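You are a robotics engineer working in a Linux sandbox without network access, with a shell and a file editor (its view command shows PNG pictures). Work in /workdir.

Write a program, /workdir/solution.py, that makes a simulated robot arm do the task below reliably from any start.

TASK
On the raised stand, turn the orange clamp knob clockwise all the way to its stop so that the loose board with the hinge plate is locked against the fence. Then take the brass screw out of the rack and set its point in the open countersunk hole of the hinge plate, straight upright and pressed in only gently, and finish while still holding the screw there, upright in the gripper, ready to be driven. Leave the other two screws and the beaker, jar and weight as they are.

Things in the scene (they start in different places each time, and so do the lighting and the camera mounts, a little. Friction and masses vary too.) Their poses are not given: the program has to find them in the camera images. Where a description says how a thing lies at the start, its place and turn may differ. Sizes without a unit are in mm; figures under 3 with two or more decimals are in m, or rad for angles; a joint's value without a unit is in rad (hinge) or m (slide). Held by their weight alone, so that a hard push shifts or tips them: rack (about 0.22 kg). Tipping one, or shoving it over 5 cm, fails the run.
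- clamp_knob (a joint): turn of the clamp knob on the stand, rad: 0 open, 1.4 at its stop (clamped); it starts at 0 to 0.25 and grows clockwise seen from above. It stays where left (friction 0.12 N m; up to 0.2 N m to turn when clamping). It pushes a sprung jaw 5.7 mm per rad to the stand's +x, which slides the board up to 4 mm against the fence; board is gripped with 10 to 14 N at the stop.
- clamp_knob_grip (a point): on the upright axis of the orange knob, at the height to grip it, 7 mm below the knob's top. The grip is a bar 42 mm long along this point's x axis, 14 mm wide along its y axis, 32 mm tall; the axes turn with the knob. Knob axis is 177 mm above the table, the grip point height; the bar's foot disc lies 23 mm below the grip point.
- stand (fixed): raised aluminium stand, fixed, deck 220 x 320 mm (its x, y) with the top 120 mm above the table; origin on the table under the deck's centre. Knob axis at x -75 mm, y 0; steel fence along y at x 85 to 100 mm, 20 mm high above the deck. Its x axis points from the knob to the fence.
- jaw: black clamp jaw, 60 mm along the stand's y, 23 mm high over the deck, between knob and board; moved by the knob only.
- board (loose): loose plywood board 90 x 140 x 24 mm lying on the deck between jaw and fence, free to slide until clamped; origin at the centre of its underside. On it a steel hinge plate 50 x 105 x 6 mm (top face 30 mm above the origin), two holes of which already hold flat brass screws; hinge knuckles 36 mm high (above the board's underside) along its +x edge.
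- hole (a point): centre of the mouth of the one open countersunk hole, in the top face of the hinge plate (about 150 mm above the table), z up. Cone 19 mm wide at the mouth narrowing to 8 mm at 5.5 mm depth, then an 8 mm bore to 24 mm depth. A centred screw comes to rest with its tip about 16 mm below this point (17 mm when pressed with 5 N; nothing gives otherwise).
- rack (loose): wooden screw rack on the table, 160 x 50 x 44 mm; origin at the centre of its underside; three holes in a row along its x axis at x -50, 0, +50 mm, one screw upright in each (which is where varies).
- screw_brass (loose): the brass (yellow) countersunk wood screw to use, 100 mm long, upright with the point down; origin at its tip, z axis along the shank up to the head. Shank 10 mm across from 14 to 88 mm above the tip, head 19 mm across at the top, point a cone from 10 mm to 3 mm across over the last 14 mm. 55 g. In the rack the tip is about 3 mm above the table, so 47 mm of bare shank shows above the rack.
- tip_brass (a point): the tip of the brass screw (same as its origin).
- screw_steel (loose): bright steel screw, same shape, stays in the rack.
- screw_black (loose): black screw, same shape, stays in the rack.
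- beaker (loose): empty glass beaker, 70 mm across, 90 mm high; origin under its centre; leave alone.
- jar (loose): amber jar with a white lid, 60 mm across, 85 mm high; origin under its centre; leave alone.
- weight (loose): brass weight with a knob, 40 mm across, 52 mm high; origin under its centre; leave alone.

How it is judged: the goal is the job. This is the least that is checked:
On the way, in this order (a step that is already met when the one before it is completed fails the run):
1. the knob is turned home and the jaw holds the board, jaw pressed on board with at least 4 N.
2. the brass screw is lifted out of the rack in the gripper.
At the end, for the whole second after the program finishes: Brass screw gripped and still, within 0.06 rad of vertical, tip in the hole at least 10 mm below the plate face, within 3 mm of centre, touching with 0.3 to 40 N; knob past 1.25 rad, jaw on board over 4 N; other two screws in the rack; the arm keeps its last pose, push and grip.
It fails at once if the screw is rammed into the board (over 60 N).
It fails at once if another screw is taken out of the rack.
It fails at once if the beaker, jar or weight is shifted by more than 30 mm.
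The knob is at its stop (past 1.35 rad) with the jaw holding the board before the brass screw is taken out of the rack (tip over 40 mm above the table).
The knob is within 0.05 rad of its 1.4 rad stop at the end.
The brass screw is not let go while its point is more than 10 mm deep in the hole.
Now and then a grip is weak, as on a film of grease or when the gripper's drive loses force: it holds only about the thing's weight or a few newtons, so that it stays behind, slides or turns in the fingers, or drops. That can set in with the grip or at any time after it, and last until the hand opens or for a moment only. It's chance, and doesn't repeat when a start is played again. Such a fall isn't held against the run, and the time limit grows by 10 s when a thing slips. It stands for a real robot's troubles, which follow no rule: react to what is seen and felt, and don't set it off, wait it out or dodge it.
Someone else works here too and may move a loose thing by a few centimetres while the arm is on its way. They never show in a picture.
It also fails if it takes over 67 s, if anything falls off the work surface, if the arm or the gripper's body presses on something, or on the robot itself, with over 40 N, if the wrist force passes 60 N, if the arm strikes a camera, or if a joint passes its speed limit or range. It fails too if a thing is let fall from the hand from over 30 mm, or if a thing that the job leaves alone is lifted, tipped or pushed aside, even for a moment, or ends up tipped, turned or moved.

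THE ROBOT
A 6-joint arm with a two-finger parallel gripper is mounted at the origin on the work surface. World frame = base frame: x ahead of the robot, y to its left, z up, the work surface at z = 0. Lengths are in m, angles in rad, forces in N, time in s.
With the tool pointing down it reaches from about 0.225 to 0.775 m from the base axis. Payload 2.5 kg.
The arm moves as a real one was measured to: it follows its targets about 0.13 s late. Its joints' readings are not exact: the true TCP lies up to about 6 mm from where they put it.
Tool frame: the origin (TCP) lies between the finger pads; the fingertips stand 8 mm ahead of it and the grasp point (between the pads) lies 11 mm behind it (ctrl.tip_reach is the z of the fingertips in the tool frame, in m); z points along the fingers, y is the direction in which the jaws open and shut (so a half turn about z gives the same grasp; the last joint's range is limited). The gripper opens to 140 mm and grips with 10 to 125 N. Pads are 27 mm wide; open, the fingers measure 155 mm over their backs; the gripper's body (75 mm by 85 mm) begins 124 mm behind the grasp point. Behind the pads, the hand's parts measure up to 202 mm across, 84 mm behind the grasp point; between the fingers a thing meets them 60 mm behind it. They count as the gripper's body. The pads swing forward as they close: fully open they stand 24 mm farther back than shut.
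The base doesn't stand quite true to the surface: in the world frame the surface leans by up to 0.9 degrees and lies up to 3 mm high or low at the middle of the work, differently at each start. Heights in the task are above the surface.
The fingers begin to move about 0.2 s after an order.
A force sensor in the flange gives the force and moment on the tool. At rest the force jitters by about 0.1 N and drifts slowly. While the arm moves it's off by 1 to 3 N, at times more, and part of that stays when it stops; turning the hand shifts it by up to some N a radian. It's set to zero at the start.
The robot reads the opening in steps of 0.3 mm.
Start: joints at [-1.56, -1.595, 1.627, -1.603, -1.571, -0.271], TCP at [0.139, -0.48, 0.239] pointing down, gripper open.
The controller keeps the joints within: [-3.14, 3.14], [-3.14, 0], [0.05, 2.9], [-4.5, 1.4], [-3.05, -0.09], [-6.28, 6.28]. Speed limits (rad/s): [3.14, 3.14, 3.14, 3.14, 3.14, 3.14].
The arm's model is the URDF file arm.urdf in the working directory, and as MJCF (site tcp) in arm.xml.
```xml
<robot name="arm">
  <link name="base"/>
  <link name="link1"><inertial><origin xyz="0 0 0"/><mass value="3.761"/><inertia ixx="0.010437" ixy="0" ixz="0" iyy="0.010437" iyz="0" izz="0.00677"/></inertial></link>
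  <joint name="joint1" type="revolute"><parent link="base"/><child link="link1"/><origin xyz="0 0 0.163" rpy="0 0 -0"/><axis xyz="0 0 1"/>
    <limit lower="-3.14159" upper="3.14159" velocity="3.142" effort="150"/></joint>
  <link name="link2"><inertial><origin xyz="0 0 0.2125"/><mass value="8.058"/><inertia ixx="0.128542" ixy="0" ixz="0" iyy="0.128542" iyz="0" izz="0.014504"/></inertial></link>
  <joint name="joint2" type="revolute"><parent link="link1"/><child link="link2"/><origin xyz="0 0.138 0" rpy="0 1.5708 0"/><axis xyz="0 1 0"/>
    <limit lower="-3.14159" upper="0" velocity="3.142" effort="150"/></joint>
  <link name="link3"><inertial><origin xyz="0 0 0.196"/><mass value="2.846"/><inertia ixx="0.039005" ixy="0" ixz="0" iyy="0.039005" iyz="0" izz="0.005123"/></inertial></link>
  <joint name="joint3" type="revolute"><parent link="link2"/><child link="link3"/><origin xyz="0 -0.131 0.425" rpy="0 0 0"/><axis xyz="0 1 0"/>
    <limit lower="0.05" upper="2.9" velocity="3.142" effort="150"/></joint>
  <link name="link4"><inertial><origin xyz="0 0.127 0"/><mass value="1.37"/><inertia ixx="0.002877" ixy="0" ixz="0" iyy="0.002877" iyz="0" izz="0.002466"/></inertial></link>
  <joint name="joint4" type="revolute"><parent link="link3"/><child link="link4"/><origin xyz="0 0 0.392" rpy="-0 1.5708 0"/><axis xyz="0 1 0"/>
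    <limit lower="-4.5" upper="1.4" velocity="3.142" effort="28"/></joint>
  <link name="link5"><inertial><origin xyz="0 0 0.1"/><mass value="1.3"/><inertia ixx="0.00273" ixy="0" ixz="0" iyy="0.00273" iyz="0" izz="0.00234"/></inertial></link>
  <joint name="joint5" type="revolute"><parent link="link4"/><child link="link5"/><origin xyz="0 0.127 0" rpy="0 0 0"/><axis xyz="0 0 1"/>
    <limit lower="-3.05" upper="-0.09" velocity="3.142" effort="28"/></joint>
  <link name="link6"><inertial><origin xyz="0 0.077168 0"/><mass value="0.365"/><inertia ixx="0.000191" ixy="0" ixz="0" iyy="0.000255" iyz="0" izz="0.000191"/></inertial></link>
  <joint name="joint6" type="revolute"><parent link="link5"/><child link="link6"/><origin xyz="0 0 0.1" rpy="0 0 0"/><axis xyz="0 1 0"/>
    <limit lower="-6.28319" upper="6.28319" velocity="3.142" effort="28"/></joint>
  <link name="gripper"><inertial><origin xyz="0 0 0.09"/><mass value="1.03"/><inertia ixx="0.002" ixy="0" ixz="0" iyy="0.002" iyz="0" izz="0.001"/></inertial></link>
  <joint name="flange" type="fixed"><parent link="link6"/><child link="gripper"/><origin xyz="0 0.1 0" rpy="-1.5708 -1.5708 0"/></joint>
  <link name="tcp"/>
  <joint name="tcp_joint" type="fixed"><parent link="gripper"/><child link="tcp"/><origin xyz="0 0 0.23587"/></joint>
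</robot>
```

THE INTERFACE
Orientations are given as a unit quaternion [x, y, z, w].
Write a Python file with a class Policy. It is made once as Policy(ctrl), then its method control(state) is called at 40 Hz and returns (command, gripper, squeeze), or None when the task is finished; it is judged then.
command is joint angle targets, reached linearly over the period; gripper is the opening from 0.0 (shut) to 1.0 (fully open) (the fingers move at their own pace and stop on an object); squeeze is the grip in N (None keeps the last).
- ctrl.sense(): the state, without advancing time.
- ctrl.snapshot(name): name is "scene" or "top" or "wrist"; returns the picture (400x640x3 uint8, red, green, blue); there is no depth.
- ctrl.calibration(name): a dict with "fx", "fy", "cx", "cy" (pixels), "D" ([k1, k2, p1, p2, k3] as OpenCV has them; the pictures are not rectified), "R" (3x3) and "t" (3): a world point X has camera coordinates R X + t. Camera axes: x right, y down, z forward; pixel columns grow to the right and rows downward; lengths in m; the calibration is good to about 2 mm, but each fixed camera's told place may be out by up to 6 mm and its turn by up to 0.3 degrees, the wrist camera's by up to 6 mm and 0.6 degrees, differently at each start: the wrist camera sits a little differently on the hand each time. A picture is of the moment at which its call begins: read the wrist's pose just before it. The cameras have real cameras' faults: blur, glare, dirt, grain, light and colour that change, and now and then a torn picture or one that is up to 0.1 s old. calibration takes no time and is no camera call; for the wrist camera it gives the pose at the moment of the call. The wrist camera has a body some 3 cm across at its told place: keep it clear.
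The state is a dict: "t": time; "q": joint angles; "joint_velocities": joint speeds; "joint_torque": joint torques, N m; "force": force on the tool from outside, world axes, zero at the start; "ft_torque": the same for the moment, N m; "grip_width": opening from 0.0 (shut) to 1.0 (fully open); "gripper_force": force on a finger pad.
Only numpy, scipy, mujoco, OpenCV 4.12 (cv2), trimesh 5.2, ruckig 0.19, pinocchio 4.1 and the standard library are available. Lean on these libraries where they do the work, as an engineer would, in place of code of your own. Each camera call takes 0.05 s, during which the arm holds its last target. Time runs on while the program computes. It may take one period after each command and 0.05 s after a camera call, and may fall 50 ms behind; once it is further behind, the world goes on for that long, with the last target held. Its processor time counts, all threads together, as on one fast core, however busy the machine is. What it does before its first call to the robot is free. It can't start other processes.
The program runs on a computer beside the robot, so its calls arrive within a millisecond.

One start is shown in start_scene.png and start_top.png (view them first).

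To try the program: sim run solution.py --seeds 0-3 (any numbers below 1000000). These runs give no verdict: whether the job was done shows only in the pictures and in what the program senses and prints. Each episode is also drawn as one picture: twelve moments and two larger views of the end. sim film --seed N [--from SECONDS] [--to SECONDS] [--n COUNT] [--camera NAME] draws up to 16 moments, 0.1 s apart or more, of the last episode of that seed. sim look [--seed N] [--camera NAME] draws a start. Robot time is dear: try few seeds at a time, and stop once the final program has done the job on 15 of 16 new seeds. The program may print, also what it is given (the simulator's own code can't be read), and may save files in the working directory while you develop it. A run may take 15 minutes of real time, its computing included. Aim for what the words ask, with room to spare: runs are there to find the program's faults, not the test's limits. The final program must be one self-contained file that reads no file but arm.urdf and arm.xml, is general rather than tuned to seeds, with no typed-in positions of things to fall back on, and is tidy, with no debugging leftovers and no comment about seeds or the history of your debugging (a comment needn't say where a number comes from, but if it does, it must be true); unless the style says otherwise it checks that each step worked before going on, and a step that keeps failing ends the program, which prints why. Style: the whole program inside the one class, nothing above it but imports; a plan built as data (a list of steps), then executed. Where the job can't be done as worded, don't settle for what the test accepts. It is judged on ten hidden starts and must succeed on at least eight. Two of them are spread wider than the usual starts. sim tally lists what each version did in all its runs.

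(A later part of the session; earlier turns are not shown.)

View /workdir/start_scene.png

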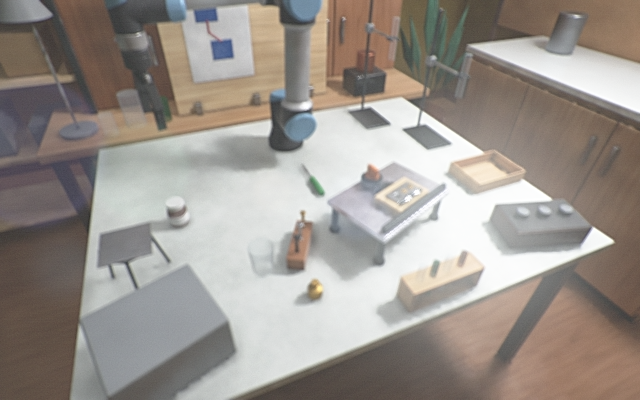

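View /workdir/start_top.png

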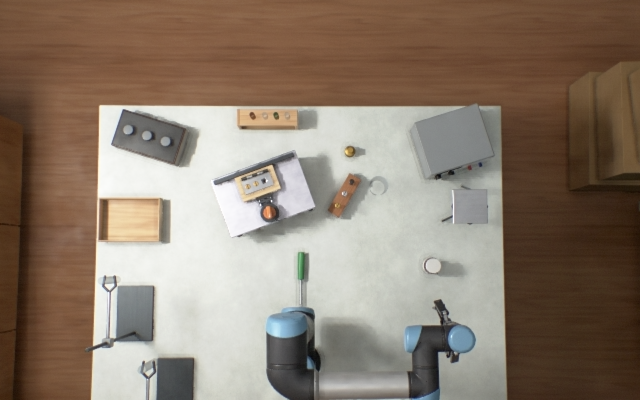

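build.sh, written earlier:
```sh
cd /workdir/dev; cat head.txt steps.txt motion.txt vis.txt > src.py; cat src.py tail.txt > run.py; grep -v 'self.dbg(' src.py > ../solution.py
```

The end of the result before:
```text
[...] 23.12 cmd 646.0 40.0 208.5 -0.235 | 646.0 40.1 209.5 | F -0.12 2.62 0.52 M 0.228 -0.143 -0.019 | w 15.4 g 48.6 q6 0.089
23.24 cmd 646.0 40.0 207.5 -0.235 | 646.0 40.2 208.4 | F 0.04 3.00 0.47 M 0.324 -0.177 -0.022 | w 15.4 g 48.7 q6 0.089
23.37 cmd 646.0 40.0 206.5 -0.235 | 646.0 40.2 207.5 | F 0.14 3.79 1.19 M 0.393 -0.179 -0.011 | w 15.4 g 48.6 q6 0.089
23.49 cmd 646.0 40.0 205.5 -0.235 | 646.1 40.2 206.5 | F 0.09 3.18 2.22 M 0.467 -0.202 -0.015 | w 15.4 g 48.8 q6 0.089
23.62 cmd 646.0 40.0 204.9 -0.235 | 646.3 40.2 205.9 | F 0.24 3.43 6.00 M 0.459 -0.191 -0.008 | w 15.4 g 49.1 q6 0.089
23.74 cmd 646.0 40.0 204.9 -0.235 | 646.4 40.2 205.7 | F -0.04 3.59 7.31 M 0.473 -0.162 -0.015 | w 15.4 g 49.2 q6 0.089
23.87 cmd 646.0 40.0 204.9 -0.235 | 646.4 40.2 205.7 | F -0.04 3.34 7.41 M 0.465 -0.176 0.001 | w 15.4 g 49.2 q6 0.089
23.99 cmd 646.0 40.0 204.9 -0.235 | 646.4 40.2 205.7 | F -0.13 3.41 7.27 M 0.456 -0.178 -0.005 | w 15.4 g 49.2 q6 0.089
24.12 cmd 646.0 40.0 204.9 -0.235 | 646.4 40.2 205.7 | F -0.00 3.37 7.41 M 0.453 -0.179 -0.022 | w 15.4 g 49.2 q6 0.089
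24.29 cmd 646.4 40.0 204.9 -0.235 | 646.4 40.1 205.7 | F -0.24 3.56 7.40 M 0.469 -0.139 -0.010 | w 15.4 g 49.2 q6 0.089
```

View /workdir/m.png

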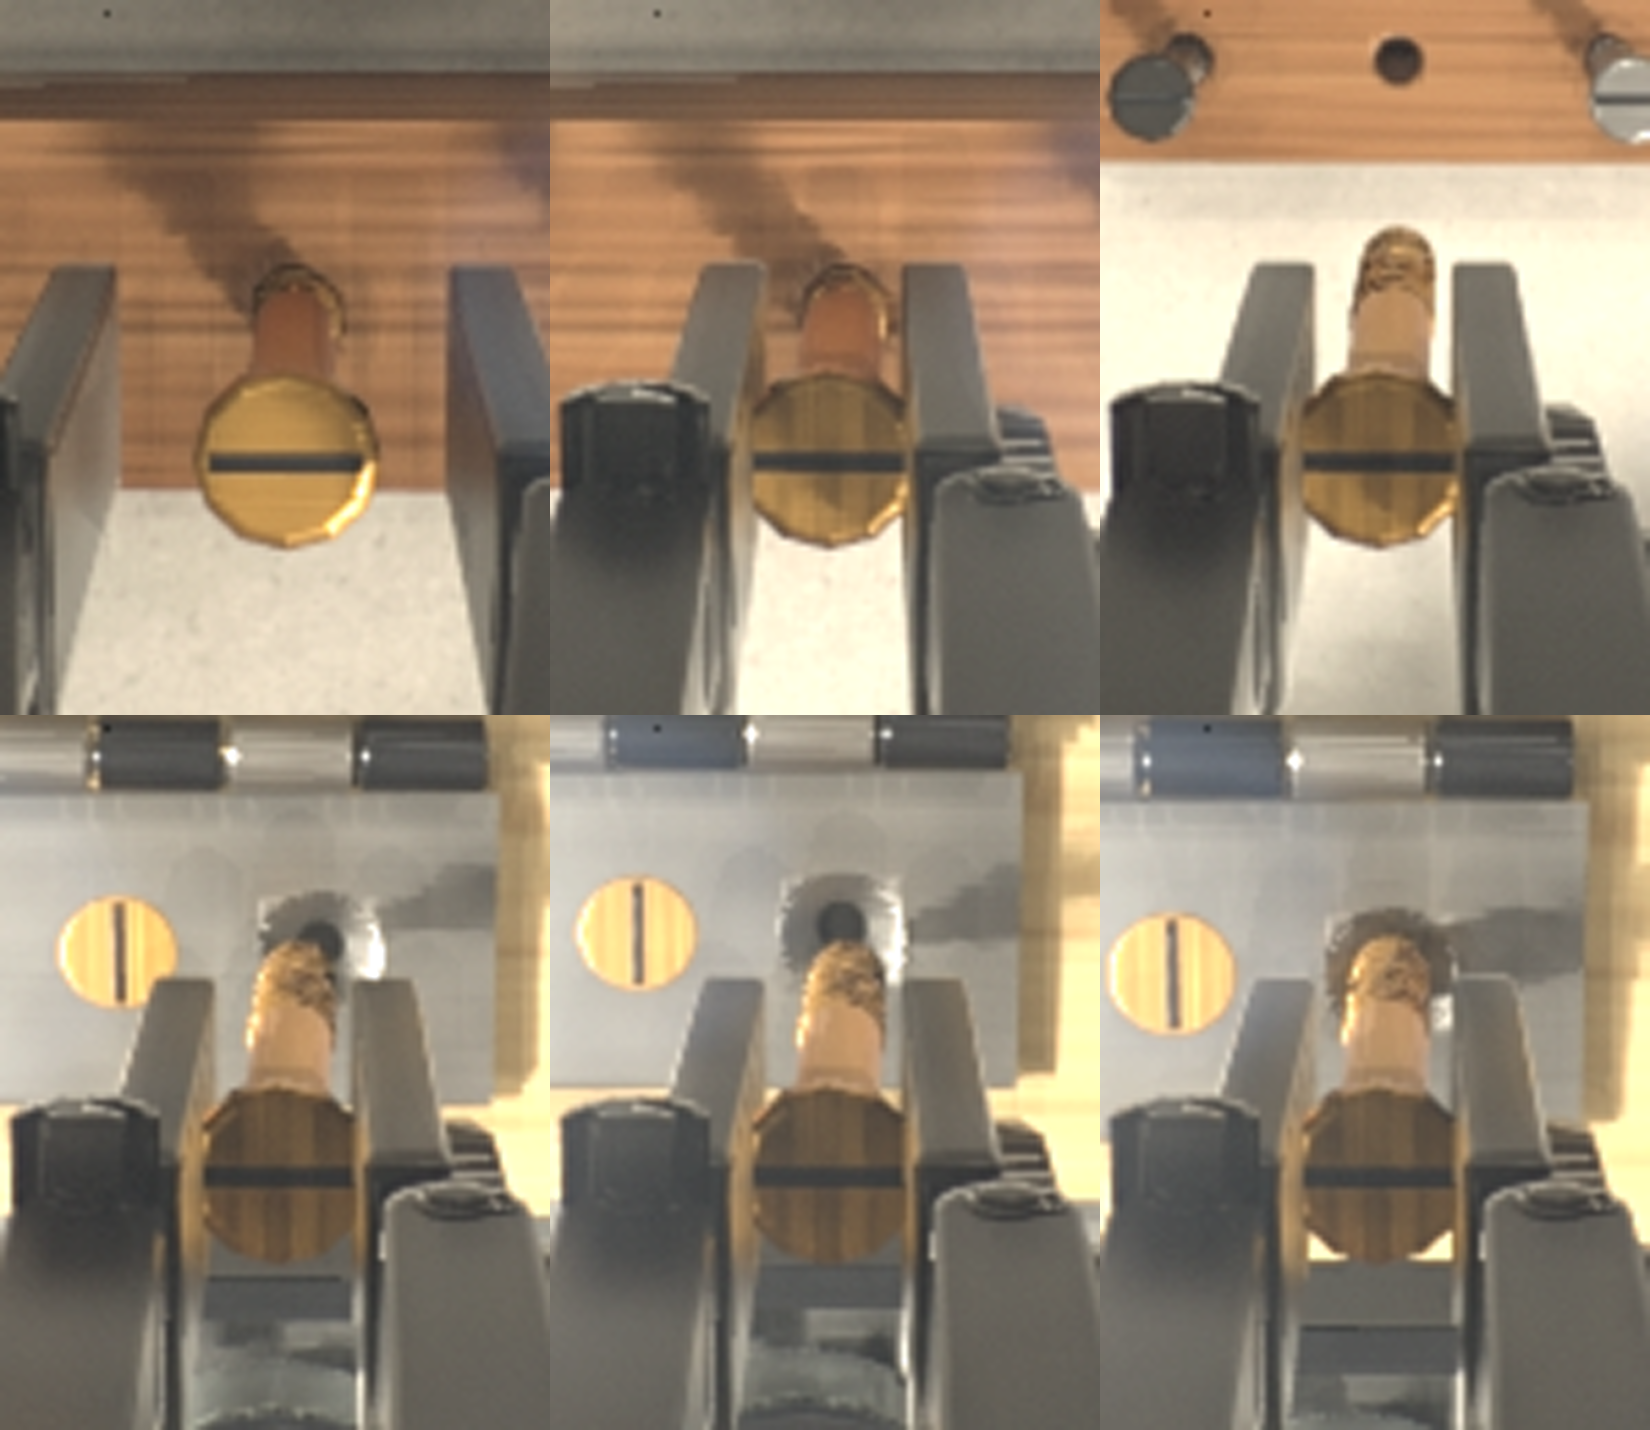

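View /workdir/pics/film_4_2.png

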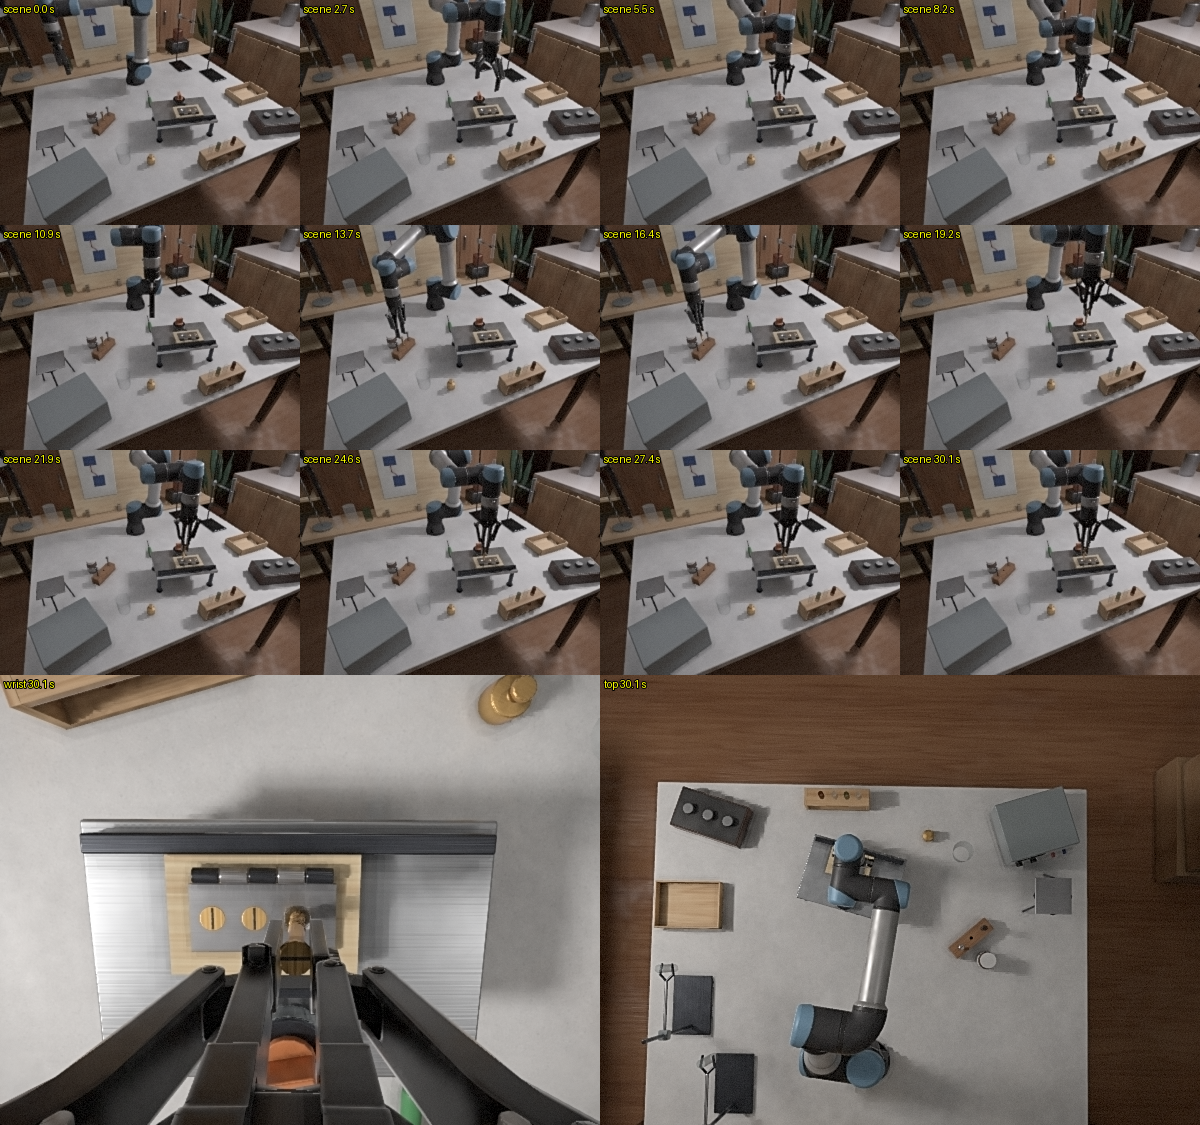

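```bash
cd /workdir; python - <<'E'
import re
h=open('dev/head.txt').read()
h=h.replace("    FULL_OPENING = 0.140\n","""    FULL_OPENING = 0.140
    PAD_HALF_WIDTH = 0.0135
    FLANGE_TO_TCP = 0.236
    REACH = (0.225, 0.775)
    TRAVEL_Z = 0.245
    CARRY_Z = 0.280
    GRIP_DEPTH = 0.029      # top of the screw's head behind the TCP
    SCREW_SQUEEZE = 50.0
    PRESS = 4.0
""").replace("    PLATE_Z = 0.150\n","    DECK_Z = 0.120\n    KNOB_TO_BOARD = 0.113\n    PLATE_Z = 0.150\n").replace("    KNOB_FOOT_Z","    SEAT_DEPTH = 0.0165\n    KNOB_FOOT_Z")
open('dev/head.txt','w').write(h)

m=open('dev/motion.txt').read()
m=m.replace("    def wait(self",'''    def travel(self, goal):
        """Rise clear of everything on the bench, cross over, and come down on `goal`."""
        height = self.TRAVEL_Z if self.held is None else self.CARRY_Z
        if self.pose[2] < height - 0.02:
            yield from self.move_to_height(height)
        yield from self.move(np.r_[goal[:2], max(goal[2], height), goal[3:]])
        yield from self.move(goal)

    def wait(self''')
open('dev/motion.txt','w').write(m)

v=open('dev/vis.txt').read()
v=v.replace("    def make_view(",'''    def measure(self, see):
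        """Let the arm settle, then look until two pictures agree. None if they do not."""
        yield from self.wait(0.3)
        results = []
        for taken in range(5):
            result = see(self.snapshot())
            if result is not None:
                limits = np.array([0.0015, 0.0015, 0.003, 0.05])[:result.shape[-1]]
                for other in results:
                    if np.all(abs(result - other) < limits):
                        return (result + other) / 2
                results.append(result)
            if taken == 2 and not results:
                break
            yield
        return None

    def make_view(''')
v=v.replace("    def see_board(",'''    def see_bench(self, view):
        """Rough poses of knob, board and rack from a fixed camera, or None."""
        cell, area = 0.006, (0.54, 0.864)
        angles = np.arange(16) * np.pi / 16

        def scores(z, hue, pattern, radius, turns):
            grid, feature = self.plan_view(view, [0.38, 0.0, z], area, cell, hue)
            distance = np.hypot(grid[..., 0], grid[..., 1])
            in_reach = (self.REACH[0] < distance) & (distance < self.REACH[1] + 0.02)
            return grid, self.correlate(feature, cell, pattern, radius, turns) * in_reach * (grid[..., 0] > 0)

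        def best(grid, maps, turns):
            a, i, j = np.unravel_index(maps.argmax(), maps.shape)
            return np.r_[grid[i, j], turns[a]], maps[a, i, j]

        rack, rack_score = best(*scores(self.RACK_Z, self.RED, self.rack_pattern, 0.115, angles), angles)
        angles = np.r_[angles - np.pi, angles]
        grid, boards = scores(self.PLATE_Z, self.WARM, self.board_pattern, 0.1, angles)
        _, knobs = scores(self.KNOB_FOOT_Z + 0.01, self.RED, self.knob_pattern, 0.045, [0.0])
        cos, sin = np.cos(angles)[:, None, None], np.sin(angles)[:, None, None]
        pairs = []
        for _ in range(5):      # the knob is the round red thing that has the board beside it
            knob, knob_score = best(grid, knobs, [0.0])
            near = np.ix_(abs(grid[:, 0, 0] - knob[0]) < 0.15, abs(grid[0, :, 1] - knob[1]) < 0.15)
            dx, dy = grid[near][..., 0] - knob[0], grid[near][..., 1] - knob[1]
            beside = self.in_box(dx * cos + dy * sin - self.KNOB_TO_BOARD, dy * cos - dx * sin, 0.014, 0.08)
            board, board_score = best(grid[near], boards[:, near[0], near[1]] * (beside > 0), angles)
            pairs.append((knob_score * board_score, knob, board))
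            knobs[0, np.linalg.norm(grid - knob[:3], axis=-1) < 0.05] = 0
        stand_score, knob, board = max(pairs, key=lambda pair: pair[0])
        self.dbg('bench', knob, board, rack, sorted(p[0] for p in pairs)[-2:], rack_score)
        return (knob, board, rack) if stand_score > 0.15 and rack_score > 0.5 else None

    def see_stand(self, view):
        """Poses of the board and the knob, or None."""
        board = self.see_board(view)
        knob = None if board is None else self.see_knob(view, board)
        return None if knob is None else np.array([board, knob])

    def see_board(''')
v=v.replace("    @staticmethod\n    def turn(",'''    def see_racked_screw(self, view):
        """(x, y, z) of the brass head in the rack and the rack's yaw, or None."""
        rack = self.see_rack(view)
        if rack is None:
            return None
        self.rack = rack
        places = [self.point_on(rack, x, 0.0, self.RACK_HEAD_Z - self.RACK_Z) for x in self.RACK_HOLES_X]
        head = self.see_brass_head(view, places)
        return None if head is None else np.r_[head, rack[3]]

    def see_held_head(self, view):
        """The held screw's head in the tool frame, taking any slip to be along the fingers."""
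        position, rotation = view.tool
        camera, head = rotation.T @ (view.centre - position), self.held[0]
        for lead in (0.004, 0.0):
            seen = self.see_brass_head(view, [position + rotation @ (head + [lead, 0.0, 0.0])])
            if seen is None:
                return None
            ray = rotation.T @ (seen - view.centre)
            head = camera + ray * (head[0] - camera[0]) / ray[0]
        return head

    def see_held_screw(self, view):
        """Head and tip of the screw hanging in the fingers, in the tool frame, or None."""
        def shank_end(x, y):
            return self.in_disc(np.maximum(x, 0), y, 0.0052), self.in_box(x - 0.003, y, 0.008, 0.009)

        head = self.see_held_head(view)
        if head is None:
            return None
        position, rotation = view.tool
        expected = position + rotation @ (head + [0.0, 0.0, self.SCREW_LENGTH - 0.014])
        end, score = self.search(view, expected, (0.024, 0.024), 0.0006, self.WARM, shank_end,
                                 0.0144, [self.pose[3]])
        axis = rotation.T @ (end[:3] - position) - head
        axis /= np.linalg.norm(axis)
        self.dbg('held', head, axis, score)
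        if score < 0.5 or abs(axis[1]) > 0.08:
            return None
        return np.array([head, head + self.SCREW_LENGTH * axis])

    def point_on(self, pose, x, y, z):
        """World position of a point given in the frame (x, y, z, yaw)."""
        return pose[:3] + self.turn(pose[3]) @ [x, y, z]

    @staticmethod
    def turn(''')
open('dev/vis.txt','w').write(v)
E
cat > dev/steps.txt <<'E'
    def __init__(self, ctrl):
        cv2.setNumThreads(1)
        self.ctrl = ctrl
        self.model = mujoco.MjModel.from_xml_path("arm.xml")
        self.data = mujoco.MjData(self.model)
        self.state = ctrl.sense()
        self.wrenches = deque(maxlen=8)
        self.joints = np.array(self.state["q"])
        position, rotation = self.forward(self.joints)
        self.pose = self.home = np.r_[position, np.arctan2(rotation[1, 0], rotation[0, 0]), 0.0]
        self.opening, self.squeeze = self.FULL_OPENING, 30.0

        self.mount = np.zeros(3)    # correction to the wrist camera's told place, tool frame
        self.knob = self.board = self.rack = self.screw = None      # each (x, y, z, yaw)
        self.held = None            # head and tip of the gripped screw, tool frame
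        self.attempt = 0            # how often the running step has been begun before

        # Step, how often it may fail, and the step to go on from when it does.
        self.plan = [
            (self.survey_bench, 3, self.survey_bench),
            (self.locate_stand, 2, self.survey_bench),
            (self.grip_knob, 3, self.grip_knob),
            (self.turn_knob, 3, self.grip_knob),
            (self.check_clamp, 3, self.grip_knob),
            (self.locate_screw, 4, self.locate_screw),
            (self.grip_screw, 4, self.locate_screw),
            (self.lift_screw, 3, self.grip_screw),
            (self.carry_screw, 3, self.carry_screw),
            (self.seat_screw, 3, self.carry_screw),
            (self.check_screw, 2, self.carry_screw),
        ]
        self.run = self.execute()

    def control(self, state):
        self.state = state
        self.wrenches.append(np.r_[state["force"], state["ft_torque"]])
        try:
            next(self.run)
        except StopIteration:
            return None
        return self.joints, self.opening / self.FULL_OPENING, self.squeeze

    def execute(self):
        steps = [entry[0] for entry in self.plan]
        begun, failed = [0] * len(steps), [0] * len(steps)
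        index = 0
        while index < len(steps):
            step, allowed, resume = self.plan[index]
            self.attempt = begun[index]
            begun[index] += 1
            self.dbg('>>', step.__name__)
            try:
                for _ in step():
                    yield
                    if self.held is not None and self.width() < 0.003:
                        self.held = None
                        raise self.Failed("the screw fell out of the fingers", self.locate_screw)
                index += 1
            except self.Failed as failure:
                failed[index] += 1
                print(f"{self.state['t']:.1f} s, {step.__name__}: {failure}")
                if failed[index] > allowed:
                    print(f"Stopping: {step.__name__} failed {failed[index]} times.")
                    return
                index = steps.index(failure.resume or resume)

    # ------------------------------------------------------------------ steps: the clamp

    def survey_bench(self):
        """Find stand and rack roughly, using the two fixed cameras by turns."""
        if self.pose is not self.home:
            yield from self.travel(self.home)
            yield from self.wait(0.3)
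        found = self.see_bench(self.snapshot(("top", "scene")[self.attempt % 2]))
        if found is None:
            raise self.Failed("stand and rack not found")
        self.knob, self.board, self.rack = found

    def locate_stand(self):
        """Look from two wrist angles; their disagreement is the camera's mounting error."""
        self.mount = np.zeros(3)
        spot = self.knob[:2] + (0.4, 0.25, 0.55)[self.attempt % 3] * (self.board - self.knob)[:2]
        yaws = self.board[3] - np.array([1.6, 0.1]) + 0.3 * self.attempt
        seen, rotations = [], []
        for yaw in yaws:
            yield from self.travel(np.r_[spot, 0.25, yaw, 0.0])
            seen.append((yield from self.measure(self.see_stand)))
            rotations.append(self.orientation(self.pose))
            if seen[-1] is None:
                raise self.Failed("board and knob not seen from close by")
        self.mount[:2] = np.linalg.solve((rotations[0] - rotations[1])[:2, :2], (seen[1] - seen[0])[1, :2])
        self.dbg('mount', self.mount)
        if np.linalg.norm(self.mount) > 0.016:
            raise self.Failed("the two views of the knob disagree")
        self.board, self.knob = seen[1] + np.r_[rotations[1] @ self.mount, 0.0]

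    def grip_knob(self):
        self.opening = 0.07
        yield from self.move(np.r_[self.point_on(self.knob, 0.0, 0.0, 0.03), self.knob[3], 0.0])
        knob = yield from self.measure(lambda view: self.see_knob(view, self.board))
        if knob is not None:
            self.knob = knob
        self.opening = 0.045
        yield from self.move(np.r_[self.point_on(self.knob, 0.0, 0.0, -0.010), self.knob[3], 0.0],
                             speed=0.06, guard=8.0)
        yield from self.set_fingers(0.0, 30.0)
        self.dbg('knob grip', self.width(), self.state['gripper_force'])
        if not 0.009 < self.width() < 0.018:
            yield from self.set_fingers(0.07)
            raise self.Failed("the fingers did not close on the knob's bar")

    def turn_knob(self):
        """Turn clockwise, slowly at the end, until the stop is felt."""
        rest = self.wrench()
        while True:
            angle = self.board[3] - self.pose[3]
            load = self.wrench(2) - rest
            stopped = load[5] > 0.45
            if (stopped or angle > self.KNOB_STOP + 0.2 or self.width() > 0.022
                    or np.linalg.norm(load[:3]) > 25):
                break
            rate = np.clip(4 * (self.KNOB_STOP - 0.03 - angle), 0.2, 1.0)
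            yield from self.step_to(self.pose - [0.0, 0.0, 0.0, rate * self.PERIOD, 0.0])
        self.knob[3] = self.pose[3]
        self.dbg('stop', angle, load, self.width(), self.state['gripper_force'])
        yield from self.set_fingers(0.07)
        if not stopped or angle < self.KNOB_STOP - 0.05:
            raise self.Failed(f"the knob's stop was not felt (hand turned to {angle:.2f} rad)")

    def check_clamp(self):
        """See that the knob stayed at its stop and that the board lies in front of the jaw."""
        self.opening = self.FULL_OPENING
        spot = np.r_[(self.knob[:2] + self.board[:2]) / 2, 0.25, self.pose[3]]
        yield from self.travel(np.r_[self.point_on(spot, -0.03 - 0.015 * self.attempt, 0.0, 0.0), spot[3], 0.0])
        seen = yield from self.measure(self.see_stand)
        if seen is None:
            raise self.Failed("board and knob not seen after the turn", self.check_clamp)
        self.board, self.knob = seen
        angle = self.board[3] - self.knob[3]
        ahead, aside, _ = self.turn(self.board[3]).T @ (self.board - self.knob)[:3]
        self.dbg('clamp', angle, ahead, aside)
        if angle < self.KNOB_STOP - 0.05:
            raise self.Failed(f"the knob stands at {angle:.2f} rad")
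        if abs(ahead - self.KNOB_TO_BOARD) > 0.008 or abs(aside) > 0.095:
            raise self.Failed("the board is not between jaw and fence", self.check_clamp)

    # ------------------------------------------------------------------ steps: the screw

    def locate_screw(self):
        self.opening = self.FULL_OPENING
        yaw = self.nearest(self.rack[3] + np.pi / 2, self.pose[3])
        spot = np.r_[self.rack[:2], self.TRAVEL_Z, yaw]
        yield from self.travel(np.r_[self.point_on(spot, -0.05, 0.0, 0.0), yaw, 0.0])
        self.screw = yield from self.measure(self.see_racked_screw)
        if self.screw is None:
            self.dbg('lost', len([self.snapshot(c) for c in ('top', 'scene')]))
            raise self.Failed("the brass screw was not found")

    def grip_screw(self):
        """Grip the head from above. The jaws open along the rack, so they stay inside its outline."""
        self.opening = 0.04
        for _ in range(3):
            yaw = self.nearest(self.screw[3] + np.pi / 2, self.pose[3])
            above = np.r_[self.point_on(self.screw, 0.0, 0.0, 0.025), yaw, 0.0]
            yield from self.move(np.r_[above[:2], max(above[2], self.pose[2]), above[3:]])
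            yield from self.move(above)
            self.screw = yield from self.measure(self.see_racked_screw)
            if self.screw is None:
                raise self.Failed("the brass screw is not under the hand")
            if np.linalg.norm(self.screw[:2] - above[:2]) < 0.005:
                break
        else:
            raise self.Failed("the rack keeps moving")
        yield from self.move(np.r_[self.screw[:2], self.screw[2] + 0.018, yaw, 0.0])
        yield from self.move_to_height(self.screw[2] - self.GRIP_DEPTH, speed=0.06, guard=6.0)
        yield from self.set_fingers(0.0, self.SCREW_SQUEEZE)
        self.dbg('screw grip', self.width(), self.state['gripper_force'])
        if not 0.011 < self.width() < 0.022:
            yield from self.set_fingers(0.04)
            yield from self.move(above)
            raise self.Failed("the fingers did not close on the screw's head", self.grip_screw)
        self.held = np.array([[0.0, 0.0, z - self.GRIP_DEPTH] for z in (0.0, self.SCREW_LENGTH)])

    def lift_screw(self):
        """Draw the screw half out, see that it has come along, then draw it clear."""
        start = self.pose
        before = yield from self.measure(self.see_held_head)
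        yield from self.move_to_height(start[2] + 0.02, speed=0.1)
        after = yield from self.measure(self.see_held_head)
        self.dbg('lift', before, after, self.width(), self.state['gripper_force'])
        slid = before is not None and (after is None or after[2] - before[2] > 0.005)
        if slid or self.state["gripper_force"] < self.squeeze / 2:
            self.held = None
            yield from self.move_to_height(start[2] + 0.002, speed=0.03)
            yield from self.set_fingers(0.04)
            raise self.Failed("the grip is weak, the screw does not come along")
        yield from self.move_to_height(self.CARRY_Z, speed=0.3)

    def carry_screw(self):
        """Bring the screw over the plate; measure the hole, and how the screw sits in the hand."""
        spot = self.point_on(self.board, 0.018, self.HOLE_Y, 0.0)
        yield from self.travel(np.r_[spot[:2], self.CARRY_Z, self.board[3], 0.0])
        held = yield from self.measure(self.see_held_screw)
        board = yield from self.measure(self.see_board)
        if board is None:
            raise self.Failed("the board was not seen")
        self.board = board
        if held is not None:
            self.held = held

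    def hole(self):
        return self.point_on(self.board, 0.0, self.HOLE_Y, 0.0)

    def tip_depth(self):
        position, rotation = self.forward(self.state["q"])
        return (self.hole() - position - rotation @ self.held[1])[2]

    def tip_force(self):
        """Force on the screw's point. Its level part comes from the moment, which is steadier."""
        load = self.wrench(3) - self.unloaded
        lever = self.orientation(self.pose) @ (self.held[1] + [0.0, 0.0, self.FLANGE_TO_TCP])
        level = (np.array([load[4], -load[3]]) + lever[:2] * load[2]) / lever[2]
        return np.r_[level, load[2]]

    def press(self):
        """Lower the screw, yielding sideways to the countersink, until it is pressed gently."""
        steady = 0
        for _ in range(round(7.0 / self.PERIOD)):
            force = self.tip_force()
            steady = steady + 1 if abs(force[2] - self.PRESS) < 1.0 else 0
            if steady > 12 or self.tip_depth() > self.SEAT_DEPTH + 0.010:
                return
            level = np.clip(0.002 * force[:2], -0.008, 0.008)
            down = np.clip(0.0003 * (self.PRESS - force[2]), -0.004, 0.004)
            if force[2] < 1.5:
                down = 0.010 if self.tip_depth() < self.SEAT_DEPTH - 0.005 else 0.004
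            yield from self.step_to(self.pose + self.PERIOD * np.r_[level, -down, 0.0, 0.0])

    def seat_screw(self):
        axis = self.held[1] - self.held[0]
        pose = np.r_[self.hole() + [0.0, 0.0, 0.007], self.pose[3], np.arctan2(axis[0], axis[2])]
        pose[:3] -= self.orientation(pose) @ self.held[1]
        yield from self.move(pose, speed=0.12, guard=8.0)
        yield from self.wait(0.4)
        self.unloaded = self.wrench()
        yield from self.press()
        self.dbg('seat', self.tip_depth(), self.tip_force(), self.pose - pose, pose[4], self.width(), self.state['gripper_force'])
        if self.tip_depth() < self.SEAT_DEPTH - 0.006:
            raise self.Failed("the point did not enter the bore")

    def check_screw(self):
        head = yield from self.measure(self.see_held_head)
        self.board = yield from self.measure(self.see_board)
        position, rotation = self.forward(self.state["q"])
        self.dbg('final', position + rotation @ head - self.hole(), self.tip_force())

E
sh dev/build.sh
cat > dev/t2.py <<'E'
import sys,pickle,cv2,numpy as np,time
sys.path.insert(0,'dev');import src
np.set_printoptions(precision=3,suppress=True,linewidth=200)
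v=src.Policy.__new__(src.Policy);v.mount=np.zeros(3);v.dbg=lambda *a:print(*[x if isinstance(x,str) else np.round(np.array(x,float),3) for x in a])
P=pickle.load(open('data/p0.pkl','rb'))
t=time.time()
for s in range(36):print(s,end=' ');v.see_bench(v.make_view(cv2.imread(f'data/top/{s}.png')[...,::-1],P['top'][1],(0,np.eye(3)),False))
print((time.time()-t)/36)
v.see_bench(v.make_view(*P['scene'],(0,np.eye(3)),False))
E
python dev/t2.py
```

```text
0 bench [0.47  0.078 0.15  0.   ] [0.584 0.108 0.15  0.   ] [ 0.446 -0.192  0.044  2.356] [0.17  0.701] 0.911
1 bench [0.446 0.21  0.15  0.   ] [0.548 0.246 0.15  0.393] [ 0.512 -0.24   0.044  2.945] [0.173 0.728] 0.911
2 bench [0.548 0.078 0.15  0.   ] [ 0.656  0.066  0.15  -0.393] [ 0.422 -0.336  0.044  2.356] [0.212 0.595] 0.886
3 bench [0.584 0.03  0.15  0.   ] [0.692 0.042 0.15  0.196] [ 0.512 -0.324  0.044  2.749] [0.166 0.596] 0.892
4 bench [0.5  0.06 0.15 0.  ] [ 0.584 -0.006  0.15  -0.589] [ 0.488 -0.306  0.044  0.196] [0.22 0.55] 0.884
5 bench [0.482 0.216 0.15  0.   ] [0.596 0.21  0.15  0.   ] [ 0.488 -0.282  0.044  2.356] [0.146 0.764] 0.884
6 bench [0.44  0.174 0.15  0.   ] [0.554 0.18  0.15  0.   ] [ 0.392 -0.24   0.044  0.393] [0.165 0.617] 0.905
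7 bench [0.56  0.222 0.15  0.   ] [ 0.674  0.198  0.15  -0.393] [ 0.53  -0.282  0.044  0.   ] [0.179 0.652] 0.868
8 bench [0.416 0.138 0.15  0.   ] [0.53  0.138 0.15  0.196] [ 0.536 -0.3    0.044  2.945] [0.197 0.514] 0.895
9 bench [0.428 0.15  0.15  0.   ] [0.506 0.24  0.15  0.589] [ 0.434 -0.342  0.044  2.749] [0.149 0.318] 0.907
10 bench [0.542 0.09  0.15  0.   ] [ 0.65   0.042  0.15  -0.196] [ 0.494 -0.186  0.044  2.749] [0.252 0.67 ] 0.922
11 bench [0.482 0.18  0.15  0.   ] [ 0.59   0.15   0.15  -0.589] [ 0.488 -0.312  0.044  2.749] [0.119 0.547] 0.923
12 bench [0.56  0.252 0.15  0.   ] [0.68  0.246 0.15  0.196] [ 0.554 -0.18   0.044  0.196] [0.185 0.562] 0.913
13 bench [0.434 0.156 0.15  0.   ] [0.542 0.21  0.15  0.196] [ 0.602 -0.216  0.044  0.589] [0.193 0.796] 0.882
14 bench [0.584 0.12  0.15  0.   ] [0.692 0.162 0.15  0.393] [ 0.644 -0.174  0.044  2.945] [0.218 0.773] 0.911
15 bench [0.434 0.18  0.15  0.   ] [ 0.536  0.12   0.15  -0.196] [ 0.626 -0.18   0.044  0.785] [0.245 0.723] 0.905
16 bench [0.374 0.192 0.15  0.   ] [0.488 0.162 0.15  0.196] [ 0.47  -0.192  0.044  0.589] [0.181 0.625] 0.914
17 bench [0.494 0.09  0.15  0.   ] [0.608 0.078 0.15  0.   ] [ 0.578 -0.324  0.044  0.393] [0.191 0.706] 0.924
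18 bench [0.5   0.162 0.15  0.   ] [0.614 0.174 0.15  0.   ] [ 0.452 -0.372  0.044  2.749] [0.159 0.512] 0.908
19 bench [0.392 0.204 0.15  0.   ] [ 0.5    0.168  0.15  -0.589] [ 0.542 -0.234  0.044  0.   ] [0.179 0.717] 0.91
20 bench [0.554 0.006 0.15  0.   ] [0.668 0.    0.15  0.196] [ 0.482 -0.27   0.044  2.749] [0.21  0.754] 0.919
21 bench [0.56 0.18 0.15 0.  ] [ 0.674  0.186  0.15  -0.393] [ 0.416 -0.204  0.044  0.589] [0.173 0.612] 0.877
22 bench [0.56  0.084 0.15  0.   ] [0.638 0.174 0.15  0.589] [ 0.506 -0.276  0.044  2.553] [0.198 0.663] 0.924
23 bench [0.53  0.192 0.15  0.   ] [0.644 0.228 0.15  0.196] [ 0.602 -0.3    0.044  2.749] [0.198 0.46 ] 0.901
24 bench [0.572 0.102 0.15  0.   ] [ 0.68   0.072  0.15  -0.196] [ 0.614 -0.186  0.044  0.   ] [0.203 0.559] 0.896
25 bench [0.47  0.156 0.15  0.   ] [0.578 0.12  0.15  0.   ] [ 0.428 -0.276  0.044  0.   ] [0.18  0.736] 0.923
26 bench [0.584 0.042 0.15  0.   ] [ 0.692  0.024  0.15  -0.196] [ 0.578 -0.252  0.044  2.945] [0.253 0.829] 0.908
27 bench [0.47  0.036 0.15  0.   ] [ 0.578 -0.012  0.15  -0.589] [ 0.494 -0.348  0.044  2.749] [0.15  0.684] 0.922
28 bench [0.524 0.066 0.15  0.   ] [ 0.632  0.042  0.15  -0.196] [ 0.584 -0.18   0.044  0.   ] [0.197 0.632] 0.882
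29 bench [0.566 0.108 0.15  0.   ] [0.68  0.066 0.15  0.   ] [ 0.56  -0.384  0.044  2.945] [0.188 0.544] 0.904
30 bench [0.428 0.006 0.15  0.   ] [0.53  0.066 0.15  0.196] [ 0.584 -0.282  0.044  0.196] [0.166 0.716] 0.887
31 bench [0.59 0.03 0.15 0.  ] [ 0.686 -0.036  0.15  -0.196] [ 0.464 -0.234  0.044  0.   ] [0.257 0.726] 0.921
32 bench [0.608 0.078 0.15  0.   ] [0.722 0.102 0.15  0.   ] [ 0.494 -0.264  0.044  0.393] [0.162 0.689] 0.922
33 bench [0.572 0.186 0.15  0.   ] [ 0.674  0.126  0.15  -0.393] [ 0.398 -0.324  0.044  2.356] [0.174 0.675] 0.891
34 bench [0.446 0.174 0.15  0.   ] [ 0.56   0.174  0.15  -0.196] [ 0.602 -0.27   0.044  0.196] [0.201 0.538] 0.916
35 bench [0.506 0.    0.15  0.   ] [ 0.626 -0.018  0.15   0.196] [ 0.488 -0.324  0.044  2.749] [0.268 0.683] 0.925
0.36161553859710693
bench [0.47  0.066 0.15  0.   ] [0.572 0.108 0.15  0.   ] [ 0.446 -0.192  0.044  2.553] [0.186 0.419] 0.716
```

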